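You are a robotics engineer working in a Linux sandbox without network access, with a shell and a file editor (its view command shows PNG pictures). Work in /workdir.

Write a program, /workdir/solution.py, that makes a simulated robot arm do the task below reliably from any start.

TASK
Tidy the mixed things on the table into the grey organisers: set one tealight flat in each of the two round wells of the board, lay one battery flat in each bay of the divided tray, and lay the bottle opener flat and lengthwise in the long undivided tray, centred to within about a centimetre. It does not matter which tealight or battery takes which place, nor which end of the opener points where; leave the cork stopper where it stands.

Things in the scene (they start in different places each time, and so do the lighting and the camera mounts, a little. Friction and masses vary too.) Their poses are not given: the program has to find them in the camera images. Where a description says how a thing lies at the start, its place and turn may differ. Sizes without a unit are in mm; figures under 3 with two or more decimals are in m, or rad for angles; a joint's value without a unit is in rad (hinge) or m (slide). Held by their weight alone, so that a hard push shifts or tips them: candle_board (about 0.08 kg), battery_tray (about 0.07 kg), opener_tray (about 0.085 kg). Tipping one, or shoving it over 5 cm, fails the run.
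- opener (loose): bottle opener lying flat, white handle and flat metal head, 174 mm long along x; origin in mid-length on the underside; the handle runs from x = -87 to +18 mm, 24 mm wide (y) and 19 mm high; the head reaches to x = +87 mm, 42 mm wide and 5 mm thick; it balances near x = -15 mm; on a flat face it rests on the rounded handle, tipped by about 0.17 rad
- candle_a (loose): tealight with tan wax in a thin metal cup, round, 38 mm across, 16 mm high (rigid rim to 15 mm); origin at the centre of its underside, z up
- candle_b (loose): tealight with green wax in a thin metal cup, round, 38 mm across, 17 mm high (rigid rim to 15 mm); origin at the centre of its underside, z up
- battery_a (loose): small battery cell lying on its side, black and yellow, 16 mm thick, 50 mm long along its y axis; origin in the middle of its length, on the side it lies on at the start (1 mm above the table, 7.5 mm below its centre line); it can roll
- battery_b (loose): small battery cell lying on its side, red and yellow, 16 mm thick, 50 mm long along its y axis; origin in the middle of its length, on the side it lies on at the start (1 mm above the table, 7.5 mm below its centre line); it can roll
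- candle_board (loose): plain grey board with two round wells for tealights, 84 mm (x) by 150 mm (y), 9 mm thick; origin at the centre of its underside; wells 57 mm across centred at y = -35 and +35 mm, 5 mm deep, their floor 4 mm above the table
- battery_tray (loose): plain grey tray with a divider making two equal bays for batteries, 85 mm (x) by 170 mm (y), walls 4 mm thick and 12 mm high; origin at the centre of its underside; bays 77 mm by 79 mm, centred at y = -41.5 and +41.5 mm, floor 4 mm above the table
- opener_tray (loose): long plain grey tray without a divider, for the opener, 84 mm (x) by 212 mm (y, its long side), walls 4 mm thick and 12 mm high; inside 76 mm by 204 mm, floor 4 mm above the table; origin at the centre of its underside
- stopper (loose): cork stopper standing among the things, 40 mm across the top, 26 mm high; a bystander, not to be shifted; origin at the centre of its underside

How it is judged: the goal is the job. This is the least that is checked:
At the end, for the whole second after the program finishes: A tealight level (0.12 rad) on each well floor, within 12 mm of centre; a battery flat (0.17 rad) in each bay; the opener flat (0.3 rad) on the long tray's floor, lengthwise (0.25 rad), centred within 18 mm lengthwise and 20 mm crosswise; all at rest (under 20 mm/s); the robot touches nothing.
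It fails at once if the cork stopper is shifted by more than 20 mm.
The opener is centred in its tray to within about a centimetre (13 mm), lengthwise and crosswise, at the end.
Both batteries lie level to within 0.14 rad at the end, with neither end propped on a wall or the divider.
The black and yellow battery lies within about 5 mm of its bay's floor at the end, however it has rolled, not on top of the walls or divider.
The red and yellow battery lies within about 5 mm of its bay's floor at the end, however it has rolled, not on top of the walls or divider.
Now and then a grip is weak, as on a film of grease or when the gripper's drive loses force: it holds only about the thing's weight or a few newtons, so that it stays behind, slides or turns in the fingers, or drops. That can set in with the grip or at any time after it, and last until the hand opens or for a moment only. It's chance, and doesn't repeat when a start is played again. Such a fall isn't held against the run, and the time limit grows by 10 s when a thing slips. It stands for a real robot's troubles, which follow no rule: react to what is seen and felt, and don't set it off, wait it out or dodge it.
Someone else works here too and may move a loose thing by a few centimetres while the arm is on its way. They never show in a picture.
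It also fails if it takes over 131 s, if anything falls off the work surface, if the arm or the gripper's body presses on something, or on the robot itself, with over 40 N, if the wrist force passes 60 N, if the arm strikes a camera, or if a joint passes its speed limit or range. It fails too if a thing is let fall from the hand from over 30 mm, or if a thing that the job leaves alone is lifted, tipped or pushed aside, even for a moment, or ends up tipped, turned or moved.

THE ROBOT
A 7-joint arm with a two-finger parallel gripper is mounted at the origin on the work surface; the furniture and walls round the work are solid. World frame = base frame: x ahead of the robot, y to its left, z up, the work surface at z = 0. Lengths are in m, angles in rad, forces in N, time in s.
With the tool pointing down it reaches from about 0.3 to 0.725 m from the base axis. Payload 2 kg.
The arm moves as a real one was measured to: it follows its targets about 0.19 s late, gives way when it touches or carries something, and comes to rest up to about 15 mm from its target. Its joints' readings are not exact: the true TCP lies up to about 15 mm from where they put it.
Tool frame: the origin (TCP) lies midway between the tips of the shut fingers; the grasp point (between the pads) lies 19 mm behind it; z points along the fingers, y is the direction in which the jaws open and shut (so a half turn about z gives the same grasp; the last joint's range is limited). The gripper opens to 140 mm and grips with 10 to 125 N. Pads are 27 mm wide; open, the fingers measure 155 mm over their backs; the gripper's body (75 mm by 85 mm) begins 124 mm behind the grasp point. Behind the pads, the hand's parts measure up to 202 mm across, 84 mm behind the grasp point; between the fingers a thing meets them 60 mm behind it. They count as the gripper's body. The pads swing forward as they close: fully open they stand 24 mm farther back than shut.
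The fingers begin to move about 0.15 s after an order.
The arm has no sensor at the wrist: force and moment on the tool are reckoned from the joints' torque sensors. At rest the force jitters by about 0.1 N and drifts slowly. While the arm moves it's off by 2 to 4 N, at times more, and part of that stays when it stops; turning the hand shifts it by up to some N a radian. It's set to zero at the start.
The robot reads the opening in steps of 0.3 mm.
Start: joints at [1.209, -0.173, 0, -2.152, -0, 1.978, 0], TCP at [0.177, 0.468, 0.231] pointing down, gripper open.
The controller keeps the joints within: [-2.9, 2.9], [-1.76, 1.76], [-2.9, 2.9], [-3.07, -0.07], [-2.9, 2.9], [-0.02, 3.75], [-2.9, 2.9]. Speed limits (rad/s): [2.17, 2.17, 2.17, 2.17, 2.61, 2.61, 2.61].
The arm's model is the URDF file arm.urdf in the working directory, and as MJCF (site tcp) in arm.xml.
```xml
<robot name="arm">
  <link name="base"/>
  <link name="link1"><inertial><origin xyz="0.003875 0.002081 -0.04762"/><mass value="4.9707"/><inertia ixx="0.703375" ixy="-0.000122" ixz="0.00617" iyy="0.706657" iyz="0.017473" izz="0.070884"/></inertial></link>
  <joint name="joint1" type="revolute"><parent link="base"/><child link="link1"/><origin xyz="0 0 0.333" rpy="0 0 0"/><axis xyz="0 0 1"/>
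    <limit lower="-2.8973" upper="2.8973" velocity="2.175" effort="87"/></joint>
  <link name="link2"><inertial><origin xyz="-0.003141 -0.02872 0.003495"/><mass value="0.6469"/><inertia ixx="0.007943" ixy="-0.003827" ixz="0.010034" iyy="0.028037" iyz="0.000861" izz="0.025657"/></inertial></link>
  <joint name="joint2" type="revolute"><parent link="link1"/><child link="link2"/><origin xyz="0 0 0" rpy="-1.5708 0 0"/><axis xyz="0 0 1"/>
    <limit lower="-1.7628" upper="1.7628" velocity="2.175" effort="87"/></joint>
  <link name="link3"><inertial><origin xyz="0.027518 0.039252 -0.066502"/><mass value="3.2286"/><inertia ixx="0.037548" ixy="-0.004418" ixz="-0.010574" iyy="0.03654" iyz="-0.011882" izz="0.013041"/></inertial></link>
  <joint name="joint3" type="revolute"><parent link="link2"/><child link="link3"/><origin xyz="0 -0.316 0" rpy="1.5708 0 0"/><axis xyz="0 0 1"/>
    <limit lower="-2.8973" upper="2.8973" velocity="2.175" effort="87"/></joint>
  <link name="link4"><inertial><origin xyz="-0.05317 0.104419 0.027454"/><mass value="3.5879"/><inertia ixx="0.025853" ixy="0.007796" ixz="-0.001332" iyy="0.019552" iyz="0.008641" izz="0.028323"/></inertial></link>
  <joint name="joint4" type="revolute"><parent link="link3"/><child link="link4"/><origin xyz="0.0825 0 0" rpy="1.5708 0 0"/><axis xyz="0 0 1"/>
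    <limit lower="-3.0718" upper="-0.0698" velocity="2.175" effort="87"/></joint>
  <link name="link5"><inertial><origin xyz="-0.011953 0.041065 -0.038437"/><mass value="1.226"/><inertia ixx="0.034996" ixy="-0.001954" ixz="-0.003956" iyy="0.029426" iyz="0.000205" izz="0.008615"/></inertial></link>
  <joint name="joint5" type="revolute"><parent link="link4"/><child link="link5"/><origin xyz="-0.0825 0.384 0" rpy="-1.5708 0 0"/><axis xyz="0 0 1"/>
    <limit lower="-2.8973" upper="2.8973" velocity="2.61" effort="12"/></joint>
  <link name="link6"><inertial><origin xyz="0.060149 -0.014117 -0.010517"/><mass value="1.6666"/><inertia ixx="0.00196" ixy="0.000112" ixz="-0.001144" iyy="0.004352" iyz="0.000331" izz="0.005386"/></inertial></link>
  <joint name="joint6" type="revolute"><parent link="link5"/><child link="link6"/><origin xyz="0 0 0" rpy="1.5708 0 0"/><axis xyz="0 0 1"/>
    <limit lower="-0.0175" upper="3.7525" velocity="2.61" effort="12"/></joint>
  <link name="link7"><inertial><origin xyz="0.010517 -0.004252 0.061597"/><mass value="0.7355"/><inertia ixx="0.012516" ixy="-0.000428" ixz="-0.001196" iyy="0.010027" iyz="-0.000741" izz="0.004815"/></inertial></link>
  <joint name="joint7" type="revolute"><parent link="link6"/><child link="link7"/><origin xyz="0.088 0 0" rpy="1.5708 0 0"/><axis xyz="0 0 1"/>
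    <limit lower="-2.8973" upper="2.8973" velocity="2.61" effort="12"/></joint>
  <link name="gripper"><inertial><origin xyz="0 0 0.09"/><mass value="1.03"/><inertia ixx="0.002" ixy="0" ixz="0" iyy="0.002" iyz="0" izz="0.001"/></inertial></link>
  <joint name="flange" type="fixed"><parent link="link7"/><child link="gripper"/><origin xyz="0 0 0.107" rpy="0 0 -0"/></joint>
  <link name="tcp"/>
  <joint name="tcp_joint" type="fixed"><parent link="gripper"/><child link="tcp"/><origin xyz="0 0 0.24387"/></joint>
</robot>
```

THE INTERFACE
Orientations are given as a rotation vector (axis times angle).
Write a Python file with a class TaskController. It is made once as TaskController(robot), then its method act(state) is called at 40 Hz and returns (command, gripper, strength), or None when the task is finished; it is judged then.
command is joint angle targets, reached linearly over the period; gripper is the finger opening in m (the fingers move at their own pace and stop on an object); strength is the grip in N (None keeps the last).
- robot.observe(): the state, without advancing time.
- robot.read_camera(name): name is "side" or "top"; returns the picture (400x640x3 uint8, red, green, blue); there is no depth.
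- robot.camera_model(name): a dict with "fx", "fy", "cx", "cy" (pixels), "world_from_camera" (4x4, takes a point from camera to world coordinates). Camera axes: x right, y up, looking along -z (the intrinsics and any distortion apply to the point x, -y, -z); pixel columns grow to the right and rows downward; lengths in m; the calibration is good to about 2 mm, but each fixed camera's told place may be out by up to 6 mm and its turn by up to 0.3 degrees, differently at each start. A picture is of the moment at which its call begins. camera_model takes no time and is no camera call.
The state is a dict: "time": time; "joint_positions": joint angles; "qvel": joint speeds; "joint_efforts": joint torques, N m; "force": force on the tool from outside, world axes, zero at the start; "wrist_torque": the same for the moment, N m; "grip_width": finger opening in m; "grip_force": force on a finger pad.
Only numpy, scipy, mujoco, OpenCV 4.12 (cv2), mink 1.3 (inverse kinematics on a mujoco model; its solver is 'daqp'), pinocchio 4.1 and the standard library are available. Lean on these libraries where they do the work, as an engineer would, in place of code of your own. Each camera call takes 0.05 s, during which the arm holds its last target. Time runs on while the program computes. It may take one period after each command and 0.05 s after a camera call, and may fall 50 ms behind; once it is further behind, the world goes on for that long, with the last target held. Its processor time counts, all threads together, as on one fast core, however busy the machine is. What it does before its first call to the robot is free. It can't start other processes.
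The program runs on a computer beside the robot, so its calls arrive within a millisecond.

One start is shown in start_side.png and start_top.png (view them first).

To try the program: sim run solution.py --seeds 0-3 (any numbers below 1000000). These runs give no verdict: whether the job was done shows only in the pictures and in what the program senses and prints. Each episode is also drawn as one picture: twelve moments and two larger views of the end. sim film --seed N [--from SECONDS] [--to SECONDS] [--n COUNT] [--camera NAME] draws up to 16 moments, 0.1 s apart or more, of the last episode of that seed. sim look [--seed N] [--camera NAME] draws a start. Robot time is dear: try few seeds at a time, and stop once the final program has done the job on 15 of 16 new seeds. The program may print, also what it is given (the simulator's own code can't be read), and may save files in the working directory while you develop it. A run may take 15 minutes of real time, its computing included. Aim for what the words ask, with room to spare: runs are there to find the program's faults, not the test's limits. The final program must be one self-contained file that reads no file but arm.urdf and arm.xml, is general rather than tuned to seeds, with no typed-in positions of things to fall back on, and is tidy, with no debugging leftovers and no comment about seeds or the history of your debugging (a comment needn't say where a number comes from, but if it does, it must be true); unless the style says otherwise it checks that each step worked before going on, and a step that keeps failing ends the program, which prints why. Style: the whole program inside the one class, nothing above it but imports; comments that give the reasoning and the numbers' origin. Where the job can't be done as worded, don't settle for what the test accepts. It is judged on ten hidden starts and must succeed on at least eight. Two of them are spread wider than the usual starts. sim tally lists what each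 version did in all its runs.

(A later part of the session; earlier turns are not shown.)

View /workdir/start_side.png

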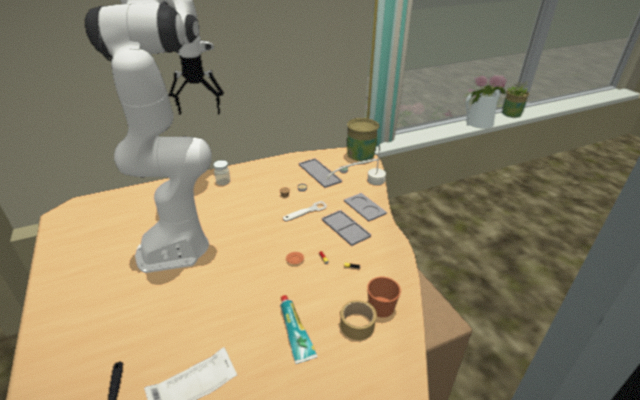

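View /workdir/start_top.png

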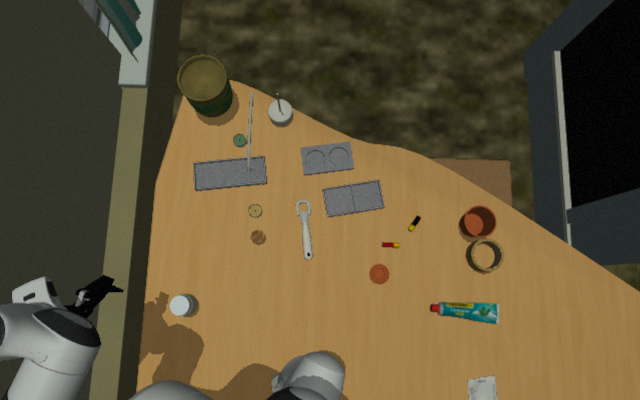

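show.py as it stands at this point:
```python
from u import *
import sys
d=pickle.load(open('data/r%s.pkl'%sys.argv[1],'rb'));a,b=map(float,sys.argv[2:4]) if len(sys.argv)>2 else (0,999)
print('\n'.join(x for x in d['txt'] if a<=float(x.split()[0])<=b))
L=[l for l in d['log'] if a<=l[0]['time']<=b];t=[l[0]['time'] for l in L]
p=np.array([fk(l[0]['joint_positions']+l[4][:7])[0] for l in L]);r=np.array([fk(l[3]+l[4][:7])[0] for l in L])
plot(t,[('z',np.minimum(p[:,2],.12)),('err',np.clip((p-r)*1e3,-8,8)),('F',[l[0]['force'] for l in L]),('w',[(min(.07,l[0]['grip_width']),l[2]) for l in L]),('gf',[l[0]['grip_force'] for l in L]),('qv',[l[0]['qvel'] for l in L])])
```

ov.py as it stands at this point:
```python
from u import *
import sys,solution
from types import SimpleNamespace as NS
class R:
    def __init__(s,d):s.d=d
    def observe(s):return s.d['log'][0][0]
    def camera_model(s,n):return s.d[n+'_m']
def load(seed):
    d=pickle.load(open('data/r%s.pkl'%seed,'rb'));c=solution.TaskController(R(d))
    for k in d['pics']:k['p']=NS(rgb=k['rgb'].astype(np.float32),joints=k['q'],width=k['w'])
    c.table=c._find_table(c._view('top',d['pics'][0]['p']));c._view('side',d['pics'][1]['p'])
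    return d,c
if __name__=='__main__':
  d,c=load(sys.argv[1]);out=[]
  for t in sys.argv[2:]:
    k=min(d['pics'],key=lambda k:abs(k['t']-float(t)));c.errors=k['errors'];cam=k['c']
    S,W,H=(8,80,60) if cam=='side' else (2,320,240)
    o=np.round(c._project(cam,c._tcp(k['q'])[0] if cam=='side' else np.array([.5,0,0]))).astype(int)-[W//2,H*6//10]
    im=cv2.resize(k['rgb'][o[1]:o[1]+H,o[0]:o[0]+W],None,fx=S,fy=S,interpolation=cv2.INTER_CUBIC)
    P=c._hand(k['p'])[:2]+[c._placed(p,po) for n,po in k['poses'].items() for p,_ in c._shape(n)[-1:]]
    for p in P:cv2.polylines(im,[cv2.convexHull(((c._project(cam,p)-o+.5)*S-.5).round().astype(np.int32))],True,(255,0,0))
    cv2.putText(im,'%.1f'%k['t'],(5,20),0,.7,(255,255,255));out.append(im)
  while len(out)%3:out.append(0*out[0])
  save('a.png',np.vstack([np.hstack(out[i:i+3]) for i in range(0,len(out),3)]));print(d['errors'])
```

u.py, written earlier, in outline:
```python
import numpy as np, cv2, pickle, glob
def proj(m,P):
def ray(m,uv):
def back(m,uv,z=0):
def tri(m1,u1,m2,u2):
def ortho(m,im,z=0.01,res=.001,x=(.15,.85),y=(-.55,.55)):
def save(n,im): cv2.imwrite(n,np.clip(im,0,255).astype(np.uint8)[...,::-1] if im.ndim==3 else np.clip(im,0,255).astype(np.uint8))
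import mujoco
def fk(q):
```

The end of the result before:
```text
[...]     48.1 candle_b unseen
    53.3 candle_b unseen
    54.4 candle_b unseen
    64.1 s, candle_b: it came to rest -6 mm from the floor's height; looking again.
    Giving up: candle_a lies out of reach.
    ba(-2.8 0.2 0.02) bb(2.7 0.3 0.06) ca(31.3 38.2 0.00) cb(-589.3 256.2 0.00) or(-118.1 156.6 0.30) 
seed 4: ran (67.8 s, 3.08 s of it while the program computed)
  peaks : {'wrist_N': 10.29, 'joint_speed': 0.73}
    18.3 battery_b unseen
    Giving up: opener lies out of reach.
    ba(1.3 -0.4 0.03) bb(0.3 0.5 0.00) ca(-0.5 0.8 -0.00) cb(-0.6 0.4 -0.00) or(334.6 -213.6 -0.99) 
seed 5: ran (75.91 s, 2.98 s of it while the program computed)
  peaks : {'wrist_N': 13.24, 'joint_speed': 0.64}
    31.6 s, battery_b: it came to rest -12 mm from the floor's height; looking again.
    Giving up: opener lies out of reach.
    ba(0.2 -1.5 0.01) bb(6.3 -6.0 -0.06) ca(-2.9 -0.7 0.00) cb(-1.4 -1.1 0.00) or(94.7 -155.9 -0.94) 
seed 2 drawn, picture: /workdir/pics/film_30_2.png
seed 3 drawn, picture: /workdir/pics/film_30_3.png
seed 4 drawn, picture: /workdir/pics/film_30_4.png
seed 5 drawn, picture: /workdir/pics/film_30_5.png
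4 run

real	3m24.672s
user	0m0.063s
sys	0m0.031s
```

```bash
cd /workdir; python3 show.py 2 28 80 | grep -v 'learn \[.* .*\]'; echo; python3 show.py 4 62 80;echo; python3 show.py 5 20 35;python3 show.py 5 70 80; echo; python3 show.py 3 28 80; python3 ov.py 3 31.2 37 44 54.4 62 67; cp a.png b.png;  python3 ov.py 5 0 22 27 29 34 75
```

View /workdir/b.png

View /workdir/a.png

```text
28.0    find side battery_tray 0.98 [ 0.81  1.69 -0.02]
28.0  glance battery_tray there miss [ 0.05 -0.41 -0.84]
29.6 fingers 26.84 26.88 0.0 [554.46  18.28   5.83] [-0.81 -1.77  0.19]
30.3 PICK candle_a
31.9    find side candle_a 0.87 [17.65 -8.6   0.  ]
31.9  glance candle_a moved miss [-0.67 -0.76 -0.37]
34.1    find top opener_tray 1.0 [-0.02  0.04  0.  ]
34.1    find top battery_tray 0.96 [ 0.29  0.11 -0.  ]
34.1    find top candle_board 1.0 [ 0.01  0.02 -0.  ]
34.1    find top battery_a 0.95 [-0.79 -2.57  0.03]
34.1    find top battery_b 0.97 [ 0.07 -2.26  0.02]
34.1    find top candle_a 0.76 [-0.62 -0.45  0.  ]
34.1    find top candle_a 0.76 [ 0.5  -0.18  0.  ]
34.1    find top candle_b 0.98 [0.07 0.02 0.  ]
34.1    find top opener 0.97 [ 0.18 -0.15  0.  ]
34.1    find top stopper 0.81 [ 0.04 -0.41  0.  ]
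34.1    find top stopper 0.85 [0.32 0.13 0.  ]
37.0    find side candle_a 0.86 [0.76 0.48 0.  ]
37.0  glance candle_a there miss [ 0.25 -0.64 -1.19]
37.6    find side candle_a 0.87 [0.59 0.74 0.  ]
37.6  glance candle_a there miss [-0.5  -0.37  0.34]
38.9    learn [0.11] 
40.2 fingers 0.0 35.56 24.54 [ 499.51 -182.1     5.69] [-0.31 -1.73 -1.48]
43.4    find side candle_board 0.99 [-0.39 -0.49 -0.01]
43.4  glance candle_board there miss [ 0.01 -0.34 -0.25]
44.3    find side candle_board 0.98 [-0.05 -0.56 -0.  ]
44.3  glance candle_board there miss [ 0.08 -0.09 -0.36]
46.3 fingers 49.24 49.28 0.98 [392.13 294.42   7.29] [ 0.96 -0.75  1.36]
46.9 PICK candle_b
47.8    find side candle_b 0.96 [-0.42 -2.25  0.  ]
47.8  glance candle_b there miss [ 0.19  0.64 -0.35]
48.9    find side candle_b 0.96 [-0.33 -2.06  0.  ]
48.9  glance candle_b there miss [-0.21 -0.77 -0.96]
50.1    learn [0.21] 
51.5 fingers 0.0 35.56 24.54 [368.   398.39   5.8 ] [ 1.3   0.7  -0.59]
53.7    find side candle_board 0.98 [ 1.54 -0.12 -0.02]
53.7  glance candle_board there miss [-0.71 -2.05  0.75]
55.2    find side candle_board 0.95 [ 1.65 -0.09 -0.02]
55.2  glance candle_board there miss [ 1.52  0.09 -0.44]
56.7 fingers 47.28 47.32 0.0 [375.09 222.91   9.94] [ 0.66 -0.35 -0.69]
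57.3 PICK opener
58.2    find side opener 0.91 [0.96 3.19 0.01]
58.2  glance opener there miss [ 0.42 -0.63 -0.06]
59.4    find side opener 0.92 [0.9  3.45 0.01]
59.4  glance opener there miss [-0.36  0.88 -0.9 ]
60.7    learn [-0.26] 
62.3 fingers 0.0 21.28 9.73 [431.92 109.42   1.68] [-0.53 -1.47 -1.22]
65.9    find side opener_tray 0.98 [ 0.75 -0.41 -0.01]
65.9  glance opener_tray there miss [ 0.   -0.82 -1.4 ]
67.8    find side opener_tray 0.99 [ 0.51  0.51 -0.01]
67.8  glance opener_tray there miss [ 0.37 -0.33 -0.6 ]
69.7 fingers 31.6 31.64 0.0 [ 637.42 -156.09    6.04] [-0.44 -1.31  0.15]
72.8    find top opener_tray 0.99 [-0.02 -0.04 -0.  ]
72.8    find top battery_tray 0.96 [ 0.05 -0.03 -0.  ]
72.8    find top candle_board 0.95 [ 1.66 -0.06 -0.01]
72.8    find top battery_a 0.95 [-0.26 -0.22  0.02]
72.8    find top battery_b 0.97 [-0.02  0.03  0.02]
72.8    find top candle_a 0.94 [5.8  3.76 0.  ]
72.8    find top candle_b 0.87 [ 0.01 -1.81  0.  ]
72.8    find top opener 0.85 [5.26 0.91 0.03]
72.8    find top stopper 0.82 [ 0.03 -0.35  0.  ]
72.8    find top stopper 0.81 [0.39 0.29 0.  ]

62.9 fingers 32.16 32.2 0.0 [ 603.77 -225.53    5.77] [ 0.71 -1.51  1.52]
65.8    find top opener_tray 0.99 [0.05 0.02 0.  ]
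65.8    find top battery_tray 0.96 [ 0.21 -0.06  0.  ]
65.8    find top candle_board 0.95 [-0.03  0.04  0.  ]
65.8    find top battery_a 0.93 [0.88 1.25 0.03]
65.8    find top battery_b 0.96 [-0.32  0.33  0.01]
65.8    find top candle_a 0.97 [-1.04 -0.25  0.  ]
65.8    find top candle_b 0.93 [-0.51 -0.43  0.  ]
65.8    find top opener 0.55 [ 2.17 -0.37 -0.01]
65.8    find top opener 0.75 [0.82 0.12 0.1 ]
65.8    find top stopper 0.79 [-0.01 -0.05  0.  ]
65.8    find top stopper 0.83 [0.62 0.36 0.  ]
65.8 PICK opener

20.6    learn [ 0.03 -0.12] 
20.6    find side battery_b 0.93 [-0.03 -1.5  -0.03]
20.6  glance battery_b there miss [-0.68  0.72  0.08]
22.0    learn [-0.37] 
23.4 fingers 0.0 14.84 27.01 [ 483.97 -309.43    2.43] [ 0.63 -0.26  0.16]
27.2    learn [-0.01 -0.23] 
27.2    find side battery_tray 0.94 [0.39 3.9  0.01]
27.2  glance battery_tray there miss [ 0.14 -0.21 -0.57]
28.7    learn [-0.04 -0.13] 
28.7    find side battery_tray 0.91 [0.21 2.9  0.01]
28.7  glance battery_tray there miss [ 0.17 -0.29 -1.27]
30.8 fingers 28.52 28.56 6.33 [415.9  320.74   3.1 ] [ 0.91  0.75 12.48]
33.4    find top opener_tray 0.98 [0.03 0.12 0.  ]
33.4    find top battery_tray 0.94 [-5.4  -2.25 -0.04]
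33.4    find top candle_board 0.98 [0.07 0.   0.  ]
33.4    find top battery_a 0.93 [-2.32 -2.95 -0.05]
33.4    find top battery_b 0.96 [0.32 2.63 0.01]
33.4    find top candle_a 0.72 [-0.01 -0.08  0.  ]
33.4    find top candle_a 0.71 [0.52 0.38 0.  ]
33.4    find top candle_b 0.99 [ 0.07 -0.05  0.  ]
33.4    find top opener 0.96 [-0.04  0.14  0.  ]
33.4    find top stopper 0.86 [-0.13 -0.01  0.  ]
33.4 PICK candle_a
70.8 fingers 32.44 32.48 0.0 [651.98  37.81   6.26] [0.51 0.2  1.18]
73.9    find top opener_tray 0.98 [-0.01 -0.04 -0.  ]
73.9    find top battery_tray 0.94 [-0.01  0.03 -0.  ]
73.9    find top candle_board 0.94 [-0.05  0.01 -0.  ]
73.9    find top battery_a 0.93 [ 0.13  0.02 -0.  ]
73.9    find top battery_b 0.96 [-0.    0.01 -0.  ]
73.9    find top candle_a 0.97 [ 0.29 -3.    0.  ]
73.9    find top candle_b 0.94 [ 0.88 -1.53  0.  ]
73.9    find top opener 0.68 [ 1.11  0.67 -0.01]
73.9    find top opener 0.74 [0.82 0.12 0.2 ]
73.9    find top stopper 0.86 [-0.03  0.04  0.  ]
73.9 PICK opener

29.1 fingers 26.84 26.88 0.0 [ 615.29 -229.94    5.33] [ 0.55 -1.08 -1.88]
29.7 PICK candle_a
31.2    learn [ 0.05 -0.33] 
31.2    find side candle_a 0.73 [-13.09  22.22   0.  ]
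31.2  glance candle_a moved miss [ 0.07 -0.31  0.88]
33.4    find top opener_tray 0.99 [ 0.05 -0.02 -0.  ]
33.4    find top battery_tray 0.96 [ 0.27 -0.05 -0.  ]
33.4    find top candle_board 0.99 [-0.04 -0.01 -0.  ]
33.4    find top battery_a 0.94 [-0.23 -2.85  0.01]
33.4    find top battery_b 0.97 [0.1  2.61 0.04]
33.4    find top candle_a 0.82 [ 0.29 -0.96  0.  ]
33.4    find top candle_a 0.82 [ 0.4  -0.11  0.  ]
33.4    find top candle_b 0.99 [-0.05 -0.04  0.  ]
33.4    find top opener 0.98 [-0.09  0.11 -0.  ]
33.4    find top stopper 0.91 [ 0.   -0.04  0.  ]
36.4    learn [-0.01 -0.26] 
36.4    find side candle_a 0.71 [-0.09  0.78  0.  ]
36.4  glance candle_a there miss [ 0.44 -0.49 -0.88]
37.0    learn [-0.04 -0.19] 
37.0    find side candle_a 0.71 [0.05 0.8  0.  ]
37.0  glance candle_a there miss [-0.2  -0.32  0.2 ]
38.3    learn [-0.16] 
39.7 fingers 0.0 35.84 24.69 [ 399.82 -107.71    5.56] [-0.2  -1.11 -0.35]
42.4    learn [0.04 0.43] 
42.4    find side candle_board 0.98 [-0.04  0.8   0.01]
42.4  glance candle_board there miss [ 0.56  0.74 -0.62]
43.9    learn [0.04 0.05] 
43.9    find side candle_board 0.98 [-0.17  0.89  0.01]
43.9  glance candle_board there miss [-0.45 -0.03 -1.5 ]
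45.4 fingers 47.84 47.88 0.0 [660.3   45.19   9.2 ] [-2.24 -0.02 -1.76]
46.0 PICK candle_b
48.1    learn [0.03 0.09] 
48.1    find side candle_b 0.0 [-0.48 -2.44  0.  ]
48.1  glance candle_b unseen miss [ 0.13 -0.57 -0.28]
50.4    find top opener_tray 0.99 [-0.01 -0.01 -0.  ]
50.4    find top battery_tray 0.96 [-0.01 -0.02 -0.  ]
50.4    find top candle_board 0.97 [ 0.   -0.03 -0.  ]
50.4    find top battery_a 0.94 [-0.1   0.04  0.01]
50.4    find top battery_b 0.97 [0.12 0.07 0.01]
50.4    find top candle_a 0.98 [-0.62  0.49  0.  ]
50.4    find top candle_b 1.0 [0.03 0.01 0.  ]
50.4    find top opener 0.99 [-0.01 -0.01 -0.  ]
50.4    find top stopper 0.91 [0.03 0.11 0.  ]
53.3    learn [-0.04  0.11] 
53.3    find side candle_b 0.0 [-0.26 -2.79  0.  ]
53.3  glance candle_b unseen miss [ 0.56 -0.39 -1.31]
54.4    learn [ 0.05 -0.35] 
54.4    find side candle_b 0.0 [-2.65 -2.56  0.  ]
54.4  glance candle_b unseen miss [-0.72 -0.67  0.24]
55.6    learn [0.74] 
57.0 fingers 0.0 35.28 24.47 [666.31 202.07   6.01] [ 0.85 -3.19 -3.41]
60.3    learn [0.03 0.03] 
60.3    find side candle_board 0.96 [-0.36 -1.41  0.  ]
60.3  glance candle_board there miss [ 0.88 -0.05 -0.69]
61.5    learn [0.02 0.11] 
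61.5    find side candle_board 0.97 [-0.89 -1.39  0.01]
61.5  glance candle_board there miss [-0.85 -0.21 -0.34]
63.4 fingers 48.96 39.48 23.15 [664.3  -25.36   3.27] [-3.17  0.    0.45]
66.7    find top opener_tray 0.99 [0.01 0.05 0.  ]
66.7    find top battery_tray 0.96 [ 0.06  0.03 -0.  ]
66.7    find top candle_board 0.03 [-12.66  -7.56  -0.  ]
66.7    find top candle_board 0.87 [ 0.81  0.1  -0.02]
66.7    find top battery_a 0.94 [0.07 0.02 0.  ]
66.7    find top battery_b 0.97 [ 0.12 -0.    0.01]
66.7    find top candle_a 0.09 [ 7.57 -7.4   0.  ]
66.7    find top candle_a 0.75 [0.81 0.14 0.  ]
66.7    find top candle_b -0.01 [ 4.97 12.91  0.  ]
66.7    find top candle_b 0.75 [0.19 0.37 0.  ]
66.7    find top opener 0.98 [-0.02 -0.03  0.  ]
66.7    find top stopper 0.91 [-0.12  0.03  0.  ]
66.7 PICK candle_a
[ 0.0022  0.0066  0.0038 -0.0057  0.001  -0.0022 -0.      0.0005  0.0016 -0.0031  0.0013 -0.0001 -0.0015 -0.001  -0.0028  0.0034  0.0022  0.0015  0.001 ]
[ 0.0029  0.0045  0.003  -0.008   0.0026 -0.0053  0.     -0.0005 -0.0001  0.0074  0.0004 -0.      0.0013  0.0008  0.0025 -0.0017 -0.0019  0.0014 -0.0029]
```

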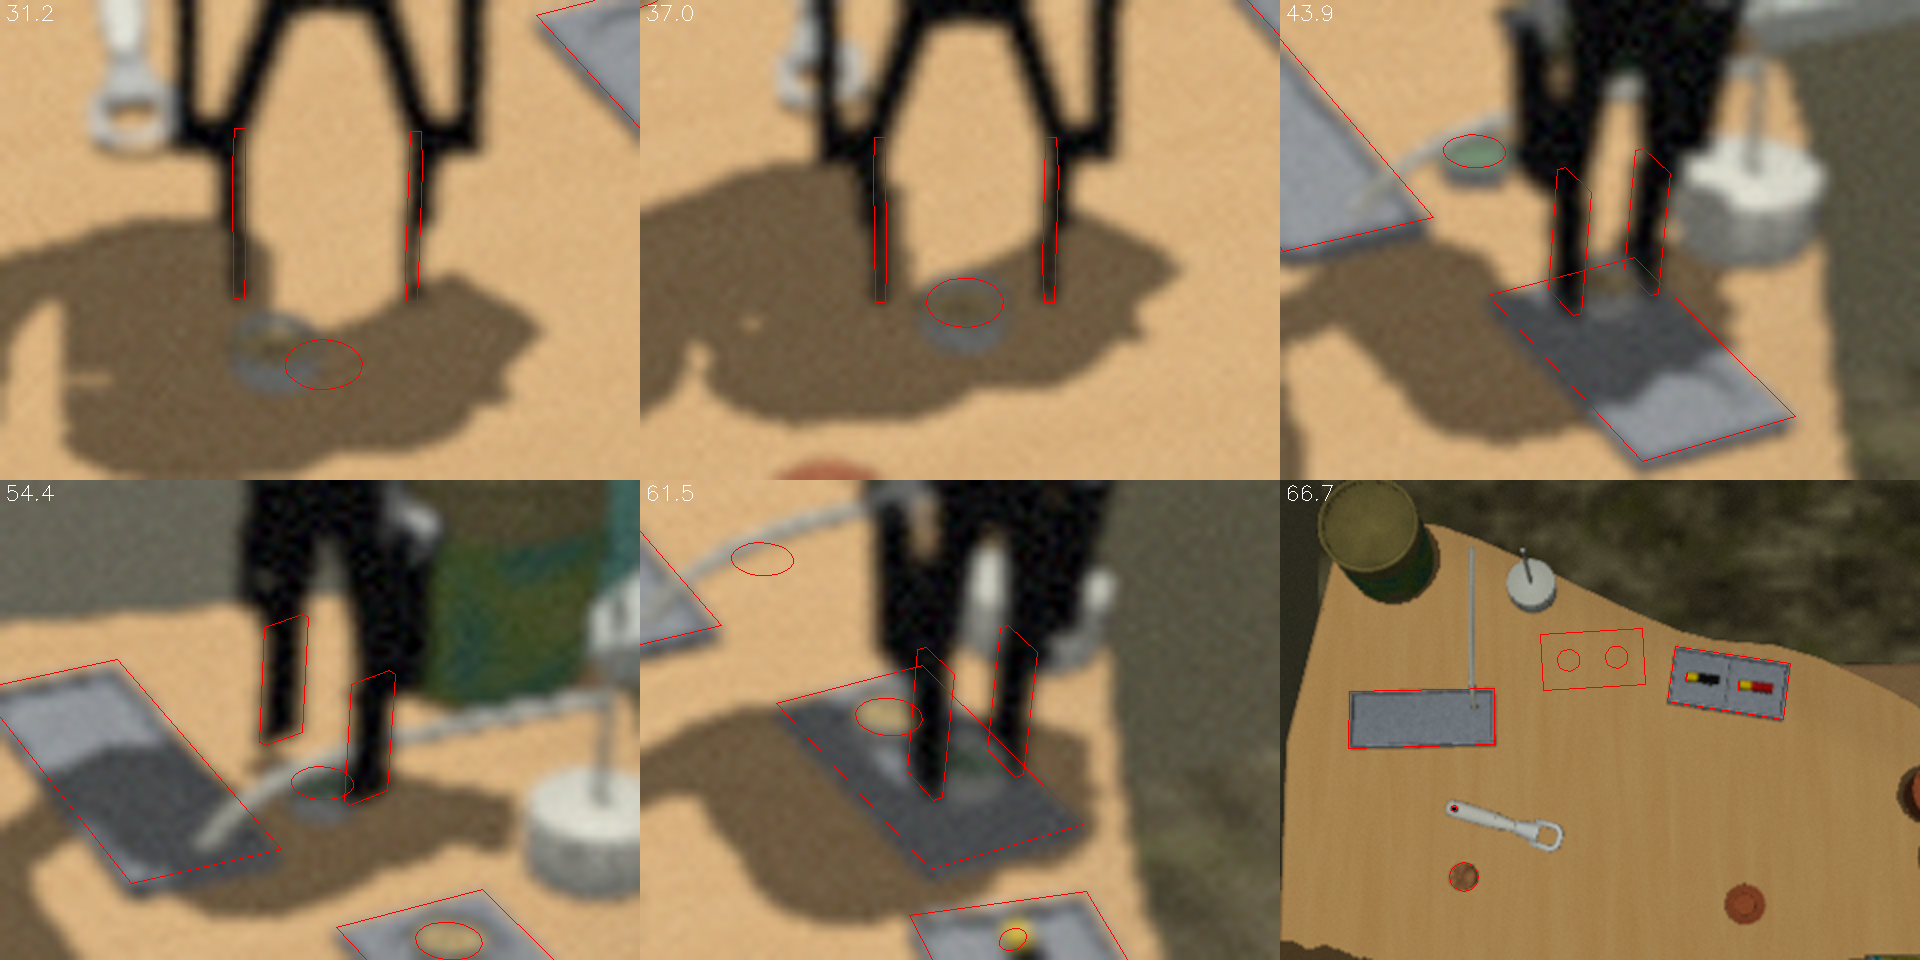

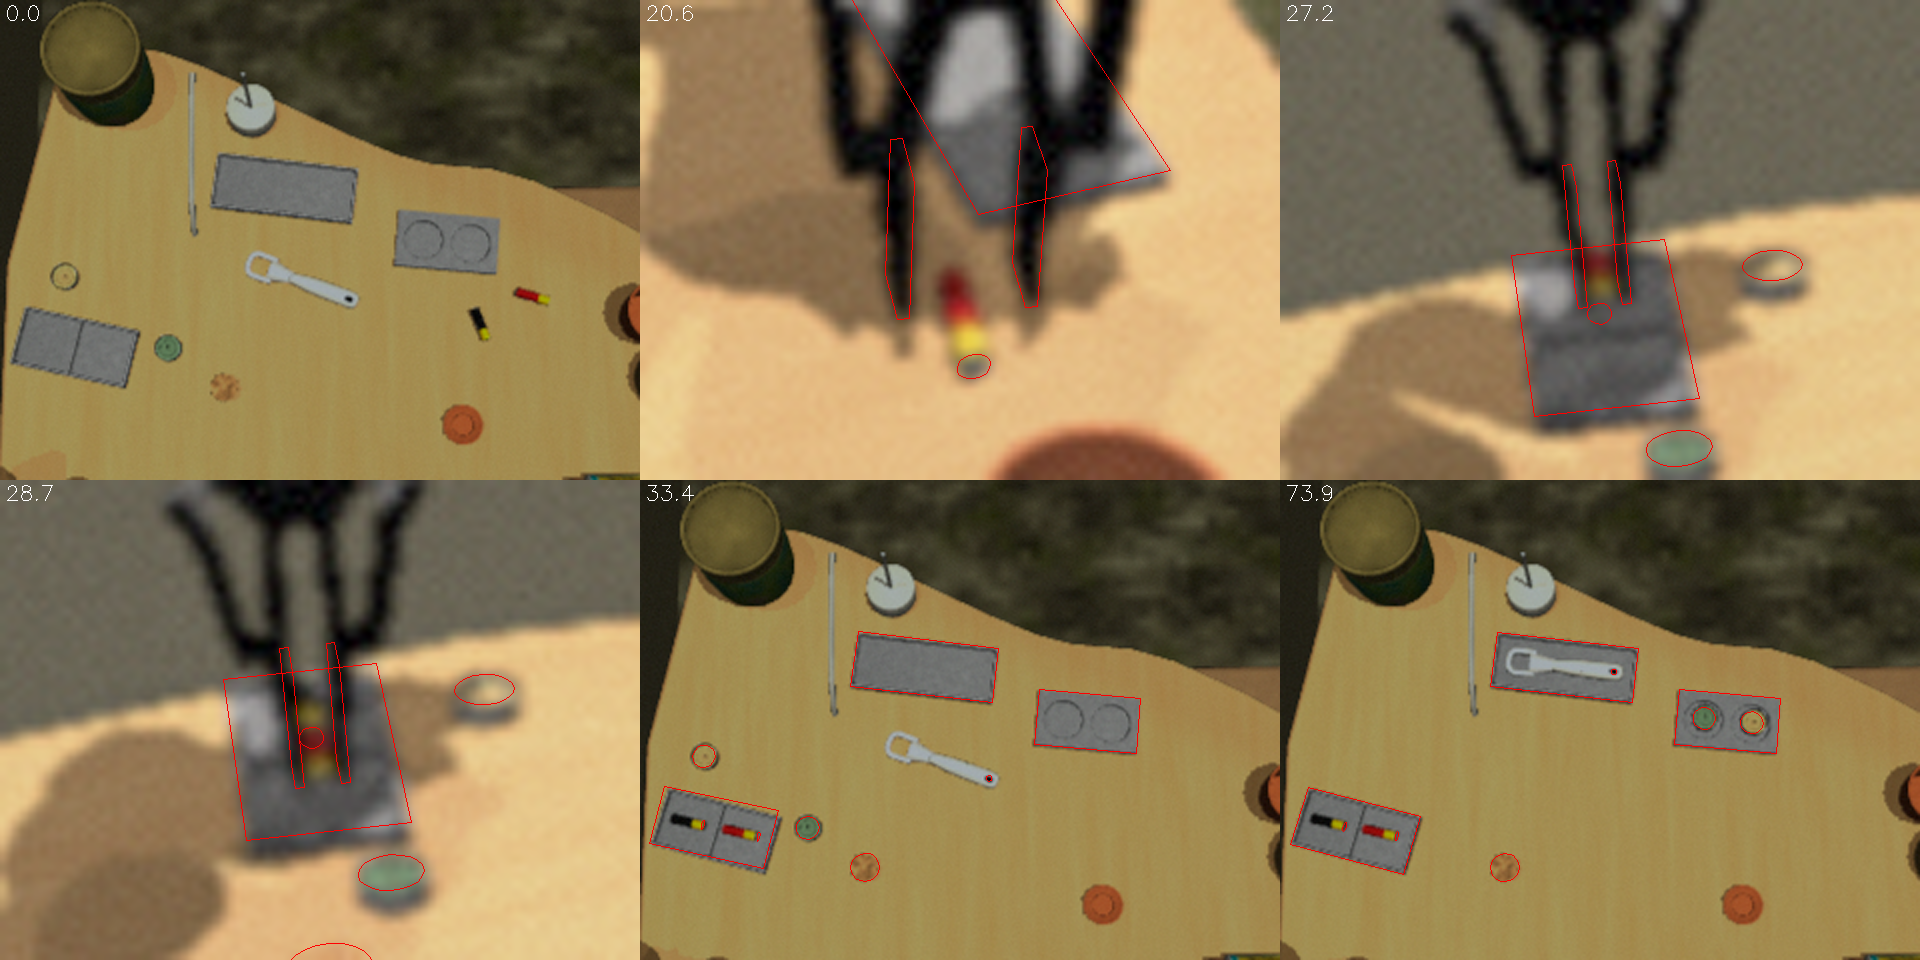

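```bash
cd /workdir; cat > tr.py <<'E'
from u import *
import sys
d=pickle.load(open('data/r%s.pkl'%sys.argv[1],'rb'));a,b=map(float,sys.argv[2:4]);k=int(sys.argv[4]) if len(sys.argv)>4 else 1
for l in [l for l in d['log'] if a<=l[0]['time']<=b][::k]:
    s=l[0];print('%.2f'%s['time'],(fk(s['joint_positions']+l[4][:7])[0]*1e3).round(1),'%.1f'%(fk(l[3]+l[4][:7])[0][2]*1e3),s['force'].round(1),'w%.1f/%.0f gf%.1f'%(s['grip_width']*1e3,l[2]*1e3,s['grip_force']))
E
python3 tr.py 3 62.1 63.5; echo; python3 tr.py 5 29.4 30.8;echo; python3 tr.py 2 45.2 46.3; python3 show.py 2 40 72 >/dev/null
```

View /workdir/a.png

```text
62.11 [660.9 -25.3  23.1] 22.3 [-0.5 -2.3 -1.2] w37.0/0 gf2.9
62.13 [660.6 -25.3  22.4] 21.7 [-0.2 -2.3 -2. ] w37.0/0 gf2.9
62.16 [660.2 -25.3  21.7] 21.1 [ 0.1 -1.6 -1.4] w37.0/0 gf2.9
62.18 [659.9 -25.3  21. ] 20.5 [ 0.  -1.3 -1.6] w37.0/0 gf2.9
62.21 [659.7 -25.3  20.3] 19.9 [ 0.2 -0.6 -0.9] w37.0/0 gf2.9
62.23 [659.6 -25.3  19.6] 19.2 [-0.5 -1.1 -1.2] w37.0/0 gf2.9
62.26 [659.5 -25.3  18.9] 18.6 [-0.2 -0.6 -1.4] w37.0/0 gf2.9
62.28 [659.6 -25.3  18.2] 18.0 [-0.4 -0.9 -2.3] w37.0/0 gf2.9
62.31 [659.7 -25.3  17.5] 17.4 [-0.8 -1.3 -2.1] w37.0/0 gf2.9
62.33 [659.9 -25.4  16.9] 16.7 [-0.9 -0.9 -1.8] w37.0/0 gf2.9
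62.36 [660.1 -25.4  16.2] 16.1 [-0.8 -0.9 -1.2] w37.0/0 gf2.9
62.38 [660.3 -25.4  15.6] 15.5 [-0.6 -1.  -1.1] w37.0/0 gf2.9
62.41 [660.5 -25.4  14.9] 14.9 [-0.8 -1.2 -1.5] w37.0/0 gf2.9
62.43 [660.7 -25.4  14.3] 14.3 [-0.9 -1.3 -0.8] w37.0/0 gf2.9
62.46 [660.8 -25.4  13.6] 13.6 [-1.  -0.5 -0.7] w37.0/0 gf2.9
62.48 [661.  -25.4  13. ] 13.0 [-1.5 -0.6 -0.2] w37.0/0 gf2.9
62.51 [661.1 -25.4  12.4] 12.4 [-1.8 -0.2 -0.6] w37.0/0 gf2.9
62.53 [661.2 -25.4  11.8] 11.8 [-2.  -0.3 -0.8] w37.0/0 gf2.9
62.56 [661.2 -25.4  11.2] 11.1 [-2.1 -0.7 -0.3] w37.0/0 gf2.9
62.58 [661.3 -25.4  10.6] 10.5 [-1.7 -1.1 -0.1] w37.0/0 gf2.9
62.61 [661.4 -25.4  10. ] 9.9 [-1.6 -0.9  0.2] w37.0/0 gf2.9
62.63 [661.4 -25.4   9.4] 9.3 [-1.9 -0.7 -0.1] w37.0/0 gf2.9
62.66 [661.5 -25.4   8.8] 8.7 [-1.4 -1.3 -0. ] w37.0/0 gf3.0
62.68 [661.5 -25.4   8.2] 8.0 [-1.5 -1.1  0.6] w37.0/0 gf3.7
62.71 [661.7 -25.4   7.8] 7.4 [-2.6 -1.1  3.1] w37.0/0 gf4.6
62.73 [662.  -25.4   7.8] 6.8 [-2.4 -1.3  2.2] w37.2/0 gf3.3
62.76 [662.3 -25.5   7.8] 6.2 [-2.4 -1.1  1.2] w37.2/0 gf2.4
62.78 [662.6 -25.5   7.8] 5.5 [-2.4 -1.3  0.6] w37.2/0 gf2.3
62.81 [662.7 -25.5   7.7] 4.9 [-2.4 -0.9  1. ] w37.2/0 gf2.6
62.83 [662.8 -25.4   7.5] 4.3 [-2.2 -0.8  0.6] w37.2/0 gf2.7
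62.86 [662.9 -25.4   7.2] 3.7 [-2.1 -0.9 -0. ] w37.2/0 gf3.0
62.88 [662.9 -25.3   6.6] 3.1 [-1.6 -0.2  0.4] w37.2/0 gf4.0
62.91 [662.9 -25.3   5.8] 2.4 [-0.2 -0.5  0.4] w37.2/0 gf5.5
62.93 [662.9 -25.3   5. ] 1.8 [-0.7 -0.4 -0.4] w37.2/0 gf7.4
62.96 [662.9 -25.3   3.9] 1.2 [-1.7  0.   0.2] w37.0/0 gf9.4
62.98 [663.2 -25.3   3.2] 3.2 [-8.4  0.2 23.3] w37.2/0 gf25.3
63.01 [663.8 -25.3   3.5] 3.2 [-2.  -0.7  0.1] w37.0/0 gf10.4
63.03 [664.  -25.3   3.3] 3.2 [-4.5  0.1  7.4] w37.0/0 gf15.7
63.06 [664.1 -25.4   3.3] 3.2 [-4.9 -0.2  2.7] w37.0/0 gf12.4
63.08 [664.4 -25.4   3.5] 3.2 [-4.2 -0.   1.5] w37.0/49 gf12.5
63.11 [664.4 -25.4   3.5] 3.2 [-3.2 -0.4 -0.6] w37.0/49 gf10.8
63.13 [664.4 -25.3   3.5] 3.2 [-3.2 -0.2  0.3] w37.0/49 gf11.3
63.16 [664.4 -25.4   3.5] 3.2 [-3.1 -0.4 -0.3] w37.0/49 gf10.9
63.18 [664.4 -25.3   3.5] 3.2 [-3.1 -0.5  0.1] w37.0/49 gf11.1
63.21 [664.4 -25.4   3.5] 3.2 [-3.1 -0.4 -0. ] w37.0/49 gf11.0
63.23 [664.4 -25.4   3.5] 3.2 [-3.2 -0.4  0.1] w37.0/49 gf11.1
63.26 [664.4 -25.3   3.5] 3.2 [-3.  -0.5 -1.1] w39.5/49 gf25.3
63.28 [664.4 -25.3   3.4] 3.2 [-2.9 -0.4 -1. ] w39.5/49 gf22.8
63.31 [664.3 -25.4   3.3] 3.2 [-3.  -0.1  1.4] w39.5/49 gf23.3
63.33 [664.3 -25.4   3.3] 3.2 [-3.1 -0.2  0.2] w39.5/49 gf23.1
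63.36 [664.3 -25.4   3.3] 3.2 [-3.1 -0.1  0.5] w39.5/49 gf23.2
63.38 [664.3 -25.4   3.3] 3.2 [-3.1 -0.2  0.6] w39.5/49 gf23.1
63.41 [664.3 -25.4   3.3] 3.2 [-3.2 -0.2  0.5] w39.5/49 gf23.2
63.43 [664.3 -25.4   3.3] 3.2 [-3.2  0.   0.5] w39.5/49 gf23.2
63.46 [664.3 -25.4   3.3] 3.2 [-3.1 -0.1  0.4] w39.5/49 gf23.2
63.48 [664.3 -25.4   3.3] 3.2 [-3.3 -0.2  0.5] w39.5/49 gf23.2

29.42 [411.  318.2  19.7] 17.3 [-0.1 -2.   0.1] w16.2/0 gf8.2
29.44 [410.8 318.   19.2] 16.7 [-0.2 -1.3 -0. ] w16.2/0 gf8.2
29.47 [410.6 317.9  18.6] 16.0 [ 0.1 -1.2 -0. ] w16.2/0 gf8.2
29.49 [410.4 317.8  18. ] 15.4 [-0.2 -1.5  0.7] w16.2/0 gf8.2
29.52 [410.4 317.8  17.3] 14.8 [ 0.1 -1.8  0.1] w16.2/0 gf8.2
29.54 [410.4 317.8  16.5] 14.2 [-0.5 -2.   0.4] w16.2/0 gf8.2
29.57 [410.5 317.8  15.7] 13.5 [-0.6 -1.4  0.8] w16.2/0 gf8.2
29.59 [410.6 317.9  14.9] 12.9 [-0.5 -1.8  0.5] w16.2/0 gf8.2
29.62 [410.7 318.   14.1] 12.3 [-0.6 -1.3  0.5] w16.2/0 gf8.2
29.64 [410.9 318.1  13.2] 11.7 [-0.6 -1.6  0.6] w16.2/0 gf8.2
29.67 [411.  318.2  12.3] 11.1 [-0.7 -1.6  0.8] w16.2/0 gf8.2
29.69 [411.1 318.3  11.4] 10.4 [-0.8 -1.4  0.8] w16.2/0 gf8.2
29.72 [411.2 318.4  10.5] 9.8 [-1.  -2.1  1.4] w16.2/0 gf8.2
29.74 [411.2 318.4   9.7] 9.2 [-1.9 -2.1  1.2] w16.2/0 gf8.2
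29.77 [411.2 318.5   8.8] 8.6 [-2.  -2.2  0.4] w16.2/0 gf8.2
29.79 [411.3 318.5   8. ] 8.0 [-1.6 -1.6  1.2] w16.2/0 gf8.2
29.82 [411.3 318.5   7.3] 7.3 [-1.2 -1.7  1.2] w16.2/0 gf8.2
29.84 [411.3 318.5   6.6] 6.7 [-1.6 -2.   1.9] w16.2/0 gf8.2
29.87 [411.3 318.5   5.9] 6.1 [-1.5 -1.9  1. ] w16.2/0 gf8.2
29.89 [411.4 318.6   5.3] 5.5 [-1.2 -2.2  1.6] w16.2/0 gf8.3
29.92 [411.4 318.6   4.7] 4.8 [-1.4 -2.2  1.9] w16.2/0 gf8.3
29.94 [411.5 318.7   4.3] 4.2 [-1.2 -2.4  2.4] w16.2/0 gf8.2
29.97 [411.6 318.7   3.9] 3.6 [-0.5 -2.5  2.1] w16.2/0 gf8.2
29.99 [411.8 318.9   3.8] 3.0 [ 0.3 -2.1  5.5] w16.2/0 gf7.6
30.02 [412.3 319.2   3.9] 2.4 [-0.  -2.2  2.3] w16.2/0 gf5.6
30.04 [412.4 319.4   3.8] 1.7 [-0.5 -2.3  5.9] w16.2/0 gf8.3
30.07 [412.7 319.6   3.8] 1.1 [ 0.  -1.5  3.8] w16.2/0 gf6.5
30.09 [413.  319.7   3.7] 0.5 [-0.4 -1.5  5.7] w16.2/0 gf8.0
30.12 [413.2 319.9   3.7] -0.1 [ 0.1 -1.5  5. ] w16.2/0 gf7.6
30.14 [413.4 320.1   3.7] -0.8 [-0.1 -2.1  6.4] w16.2/0 gf8.5
30.17 [413.6 320.3   3.7] -1.4 [ 0.2 -2.1  6.2] w16.2/0 gf8.5
30.19 [413.8 320.4   3.7] -2.0 [ 0.4 -2.3  7.2] w16.2/0 gf9.2
30.22 [414.  320.6   3.7] -2.6 [ 0.1 -2.2  7.8] w16.2/0 gf9.5
30.24 [414.2 320.7   3.6] -3.2 [ 0.  -1.9  8.6] w16.2/0 gf10.0
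30.27 [414.4 320.9   3.6] -3.8 [-0.3 -1.4  9.5] w16.2/0 gf10.3
30.29 [414.6 321.1   3.6] -4.4 [-0.1 -1.1  9.5] w16.2/0 gf10.4
30.32 [414.8 321.2   3.6] -4.8 [-0.2 -1.   9.1] w16.5/0 gf9.4
30.34 [414.9 321.3   3.6] -5.2 [ 0.2 -0.9  9.2] w16.5/0 gf8.9
30.37 [415.  321.4   3.6] -5.3 [ 0.3 -0.6  9.5] w16.5/0 gf8.8
30.39 [415.  321.4   3.6] -5.4 [ 0.4 -0.8 10. ] w16.5/0 gf8.8
30.42 [415.  321.4   3.6] -5.4 [ 0.5 -0.9  9.9] w16.5/0 gf8.7
30.44 [415.  321.3   3.6] -5.4 [ 0.7 -0.7 10.6] w16.5/0 gf8.7
30.47 [415.  321.3   3.6] -5.4 [ 0.8 -0.4 10.8] w16.5/29 gf8.7
30.49 [415.  321.3   3.6] -5.4 [ 1.  -0.6 10.8] w16.5/29 gf8.6
30.52 [414.9 321.3   3.5] -5.4 [ 1.  -0.4 10.9] w16.5/29 gf8.5
30.54 [414.9 321.3   3.5] -5.4 [ 1.2 -0.3 11.3] w16.5/29 gf8.5
30.57 [414.9 321.3   3.5] -5.4 [ 1.2 -0.3 11.5] w16.5/29 gf8.6
30.59 [414.9 321.3   3.5] -5.4 [ 1.  -0.3 11.7] w16.5/29 gf8.7
30.62 [414.9 321.3   3.5] -5.4 [ 1.2 -0.4 12. ] w16.5/29 gf8.8
30.64 [414.9 321.2   3.4] -5.4 [ 3.  -0.4 10.5] w20.4/29 gf4.6
30.67 [415.1 321.1   3.2] -5.4 [ 2.7 -0.3 10.8] w26.3/29 gf4.9
30.69 [415.4 321.    3.1] -5.4 [ 3.1 -0.9 13.2] w28.0/29 gf6.4
30.72 [415.9 320.8   3.1] -5.4 [ 1.2  1.4 11.6] w28.6/29 gf5.7
30.74 [415.9 320.7   3.1] -5.4 [ 0.7  1.6 11.6] w28.6/29 gf5.8
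30.77 [415.9 320.8   3.1] -5.4 [ 1.   1.2 12. ] w28.6/29 gf6.1
30.79 [415.9 320.7   3.1] -5.4 [ 0.9  1.2 11.7] w28.6/29 gf6.0

45.21 [390.  291.1  15.2] 14.9 [ 0.  -0.4  0. ] w37.0/0 gf7.0
45.23 [390.  291.1  14.5] 14.2 [-0.1 -0.   0.2] w37.0/0 gf7.0
45.26 [390.  291.1  13.7] 13.6 [-0.6 -0.6  0.3] w37.0/0 gf7.0
45.28 [390.  291.1  13. ] 13.0 [-0.3 -0.9  0. ] w37.0/0 gf7.0
45.31 [390.1 291.1  12.3] 12.4 [-0.4 -0.7  0.4] w37.0/0 gf7.0
45.33 [390.1 291.1  11.6] 11.8 [-0.5 -0.5  0.2] w37.0/0 gf7.0
45.36 [390.1 291.1  11. ] 11.1 [-0.3  0.2  0.3] w37.0/0 gf7.0
45.38 [390.1 291.2  10.3] 10.5 [-0.1 -0.  -0.3] w37.0/0 gf7.0
45.41 [390.2 291.2   9.7] 9.9 [ 0.1  0.2 -0.5] w37.0/0 gf7.0
45.43 [390.2 291.2   9.2] 9.3 [-0.  -0.4 -0.2] w37.0/0 gf7.0
45.46 [390.3 291.3   8.6] 8.6 [ 0.1 -0.3 -0.1] w37.0/0 gf7.1
45.48 [390.3 291.3   8.1] 8.0 [-0.7 -0.5  1.8] w37.0/0 gf8.1
45.51 [390.5 291.5   7.8] 7.4 [-0.4 -1.   4. ] w37.0/0 gf8.4
45.53 [391.  291.8   7.8] 6.8 [ 0.  -0.9  3.8] w37.0/0 gf7.8
45.56 [391.5 292.2   7.9] 6.2 [ 0.4 -0.9  3.3] w37.2/0 gf6.7
45.58 [391.9 292.5   8. ] 5.5 [ 0.8 -1.2  1.8] w37.2/0 gf6.3
45.61 [392.1 292.7   8. ] 4.9 [ 0.7 -1.4  2.8] w37.2/0 gf6.5
45.63 [392.2 292.8   7.9] 4.3 [ 0.1 -1.6  4.5] w37.2/0 gf7.5
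45.66 [392.4 292.9   7.9] 3.7 [ 0.1 -1.7  5.4] w37.2/0 gf8.4
45.68 [392.4 293.    7.9] 3.0 [-0.2 -1.8  5.7] w37.2/0 gf8.4
45.71 [392.4 293.2   7.8] 2.4 [-0.4 -2.   6.2] w37.2/0 gf7.9
45.73 [392.4 293.3   7.8] 1.8 [-0.2 -2.1  6.6] w37.2/0 gf7.9
45.76 [392.4 293.4   7.7] 1.2 [-0.1 -1.9  7.9] w37.2/0 gf7.8
45.78 [392.4 293.6   7.7] 0.6 [-0.5 -1.9  8.5] w37.2/0 gf7.9
45.81 [392.5 293.8   7.6] 7.6 [-0.8 -1.2  9.5] w37.2/0 gf8.2
45.83 [392.5 294.    7.6] 7.6 [-1.  -1.5 10.4] w37.2/0 gf8.7
45.86 [392.5 294.2   7.5] 7.6 [-1.7 -1.3 11.2] w37.2/0 gf9.1
45.88 [392.6 294.4   7.5] 7.6 [-2.4 -1.4 11.5] w37.2/0 gf9.3
45.91 [392.7 294.6   7.7] 7.6 [-1.3 -1.7  6.5] w37.2/49 gf6.7
45.93 [392.7 294.8   7.9] 7.6 [-0.  -0.7  1.9] w37.2/49 gf3.1
45.96 [392.7 294.9   7.9] 7.6 [ 0.2 -0.5  2.1] w37.2/49 gf3.6
45.98 [392.7 294.9   7.9] 7.6 [-0.2 -1.   1.8] w37.2/49 gf3.3
46.01 [392.7 294.9   7.9] 7.6 [ 0.4 -1.1  1.9] w37.2/49 gf3.5
46.03 [392.7 294.9   7.9] 7.6 [ 0.1 -1.2  1.8] w37.2/49 gf3.3
46.06 [392.7 294.8   7.9] 7.6 [ 0.3 -1.1  1.8] w37.2/49 gf3.5
46.08 [392.7 294.9   7.9] 7.6 [-0.1 -1.4  0.1] w41.4/49 gf0.2
46.11 [392.6 294.8   7.8] 7.6 [ 0.5 -1.1 -0.4] w47.0/49 gf0.0
46.13 [392.5 294.7   7.7] 7.6 [ 0.5 -1.1 -0.3] w48.7/49 gf0.0
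46.16 [392.3 294.6   7.5] 7.6 [ 0.5 -0.8 -0.1] w49.3/49 gf0.0
46.18 [392.2 294.5   7.4] 7.6 [ 0.7 -0.7 -0.1] w49.3/49 gf0.2
46.21 [392.1 294.4   7.3] 7.6 [ 1.2 -0.4  1.3] w49.3/49 gf1.0
46.23 [392.1 294.4   7.3] 7.6 [ 0.8 -0.7  1.1] w49.3/49 gf0.6
46.26 [392.1 294.4   7.3] 7.6 [ 1.  -0.7  1.4] w49.3/49 gf1.0
46.28 [392.1 294.4   7.3] 7.6 [ 1.  -0.7  0.9] w49.3/49 gf0.6
```

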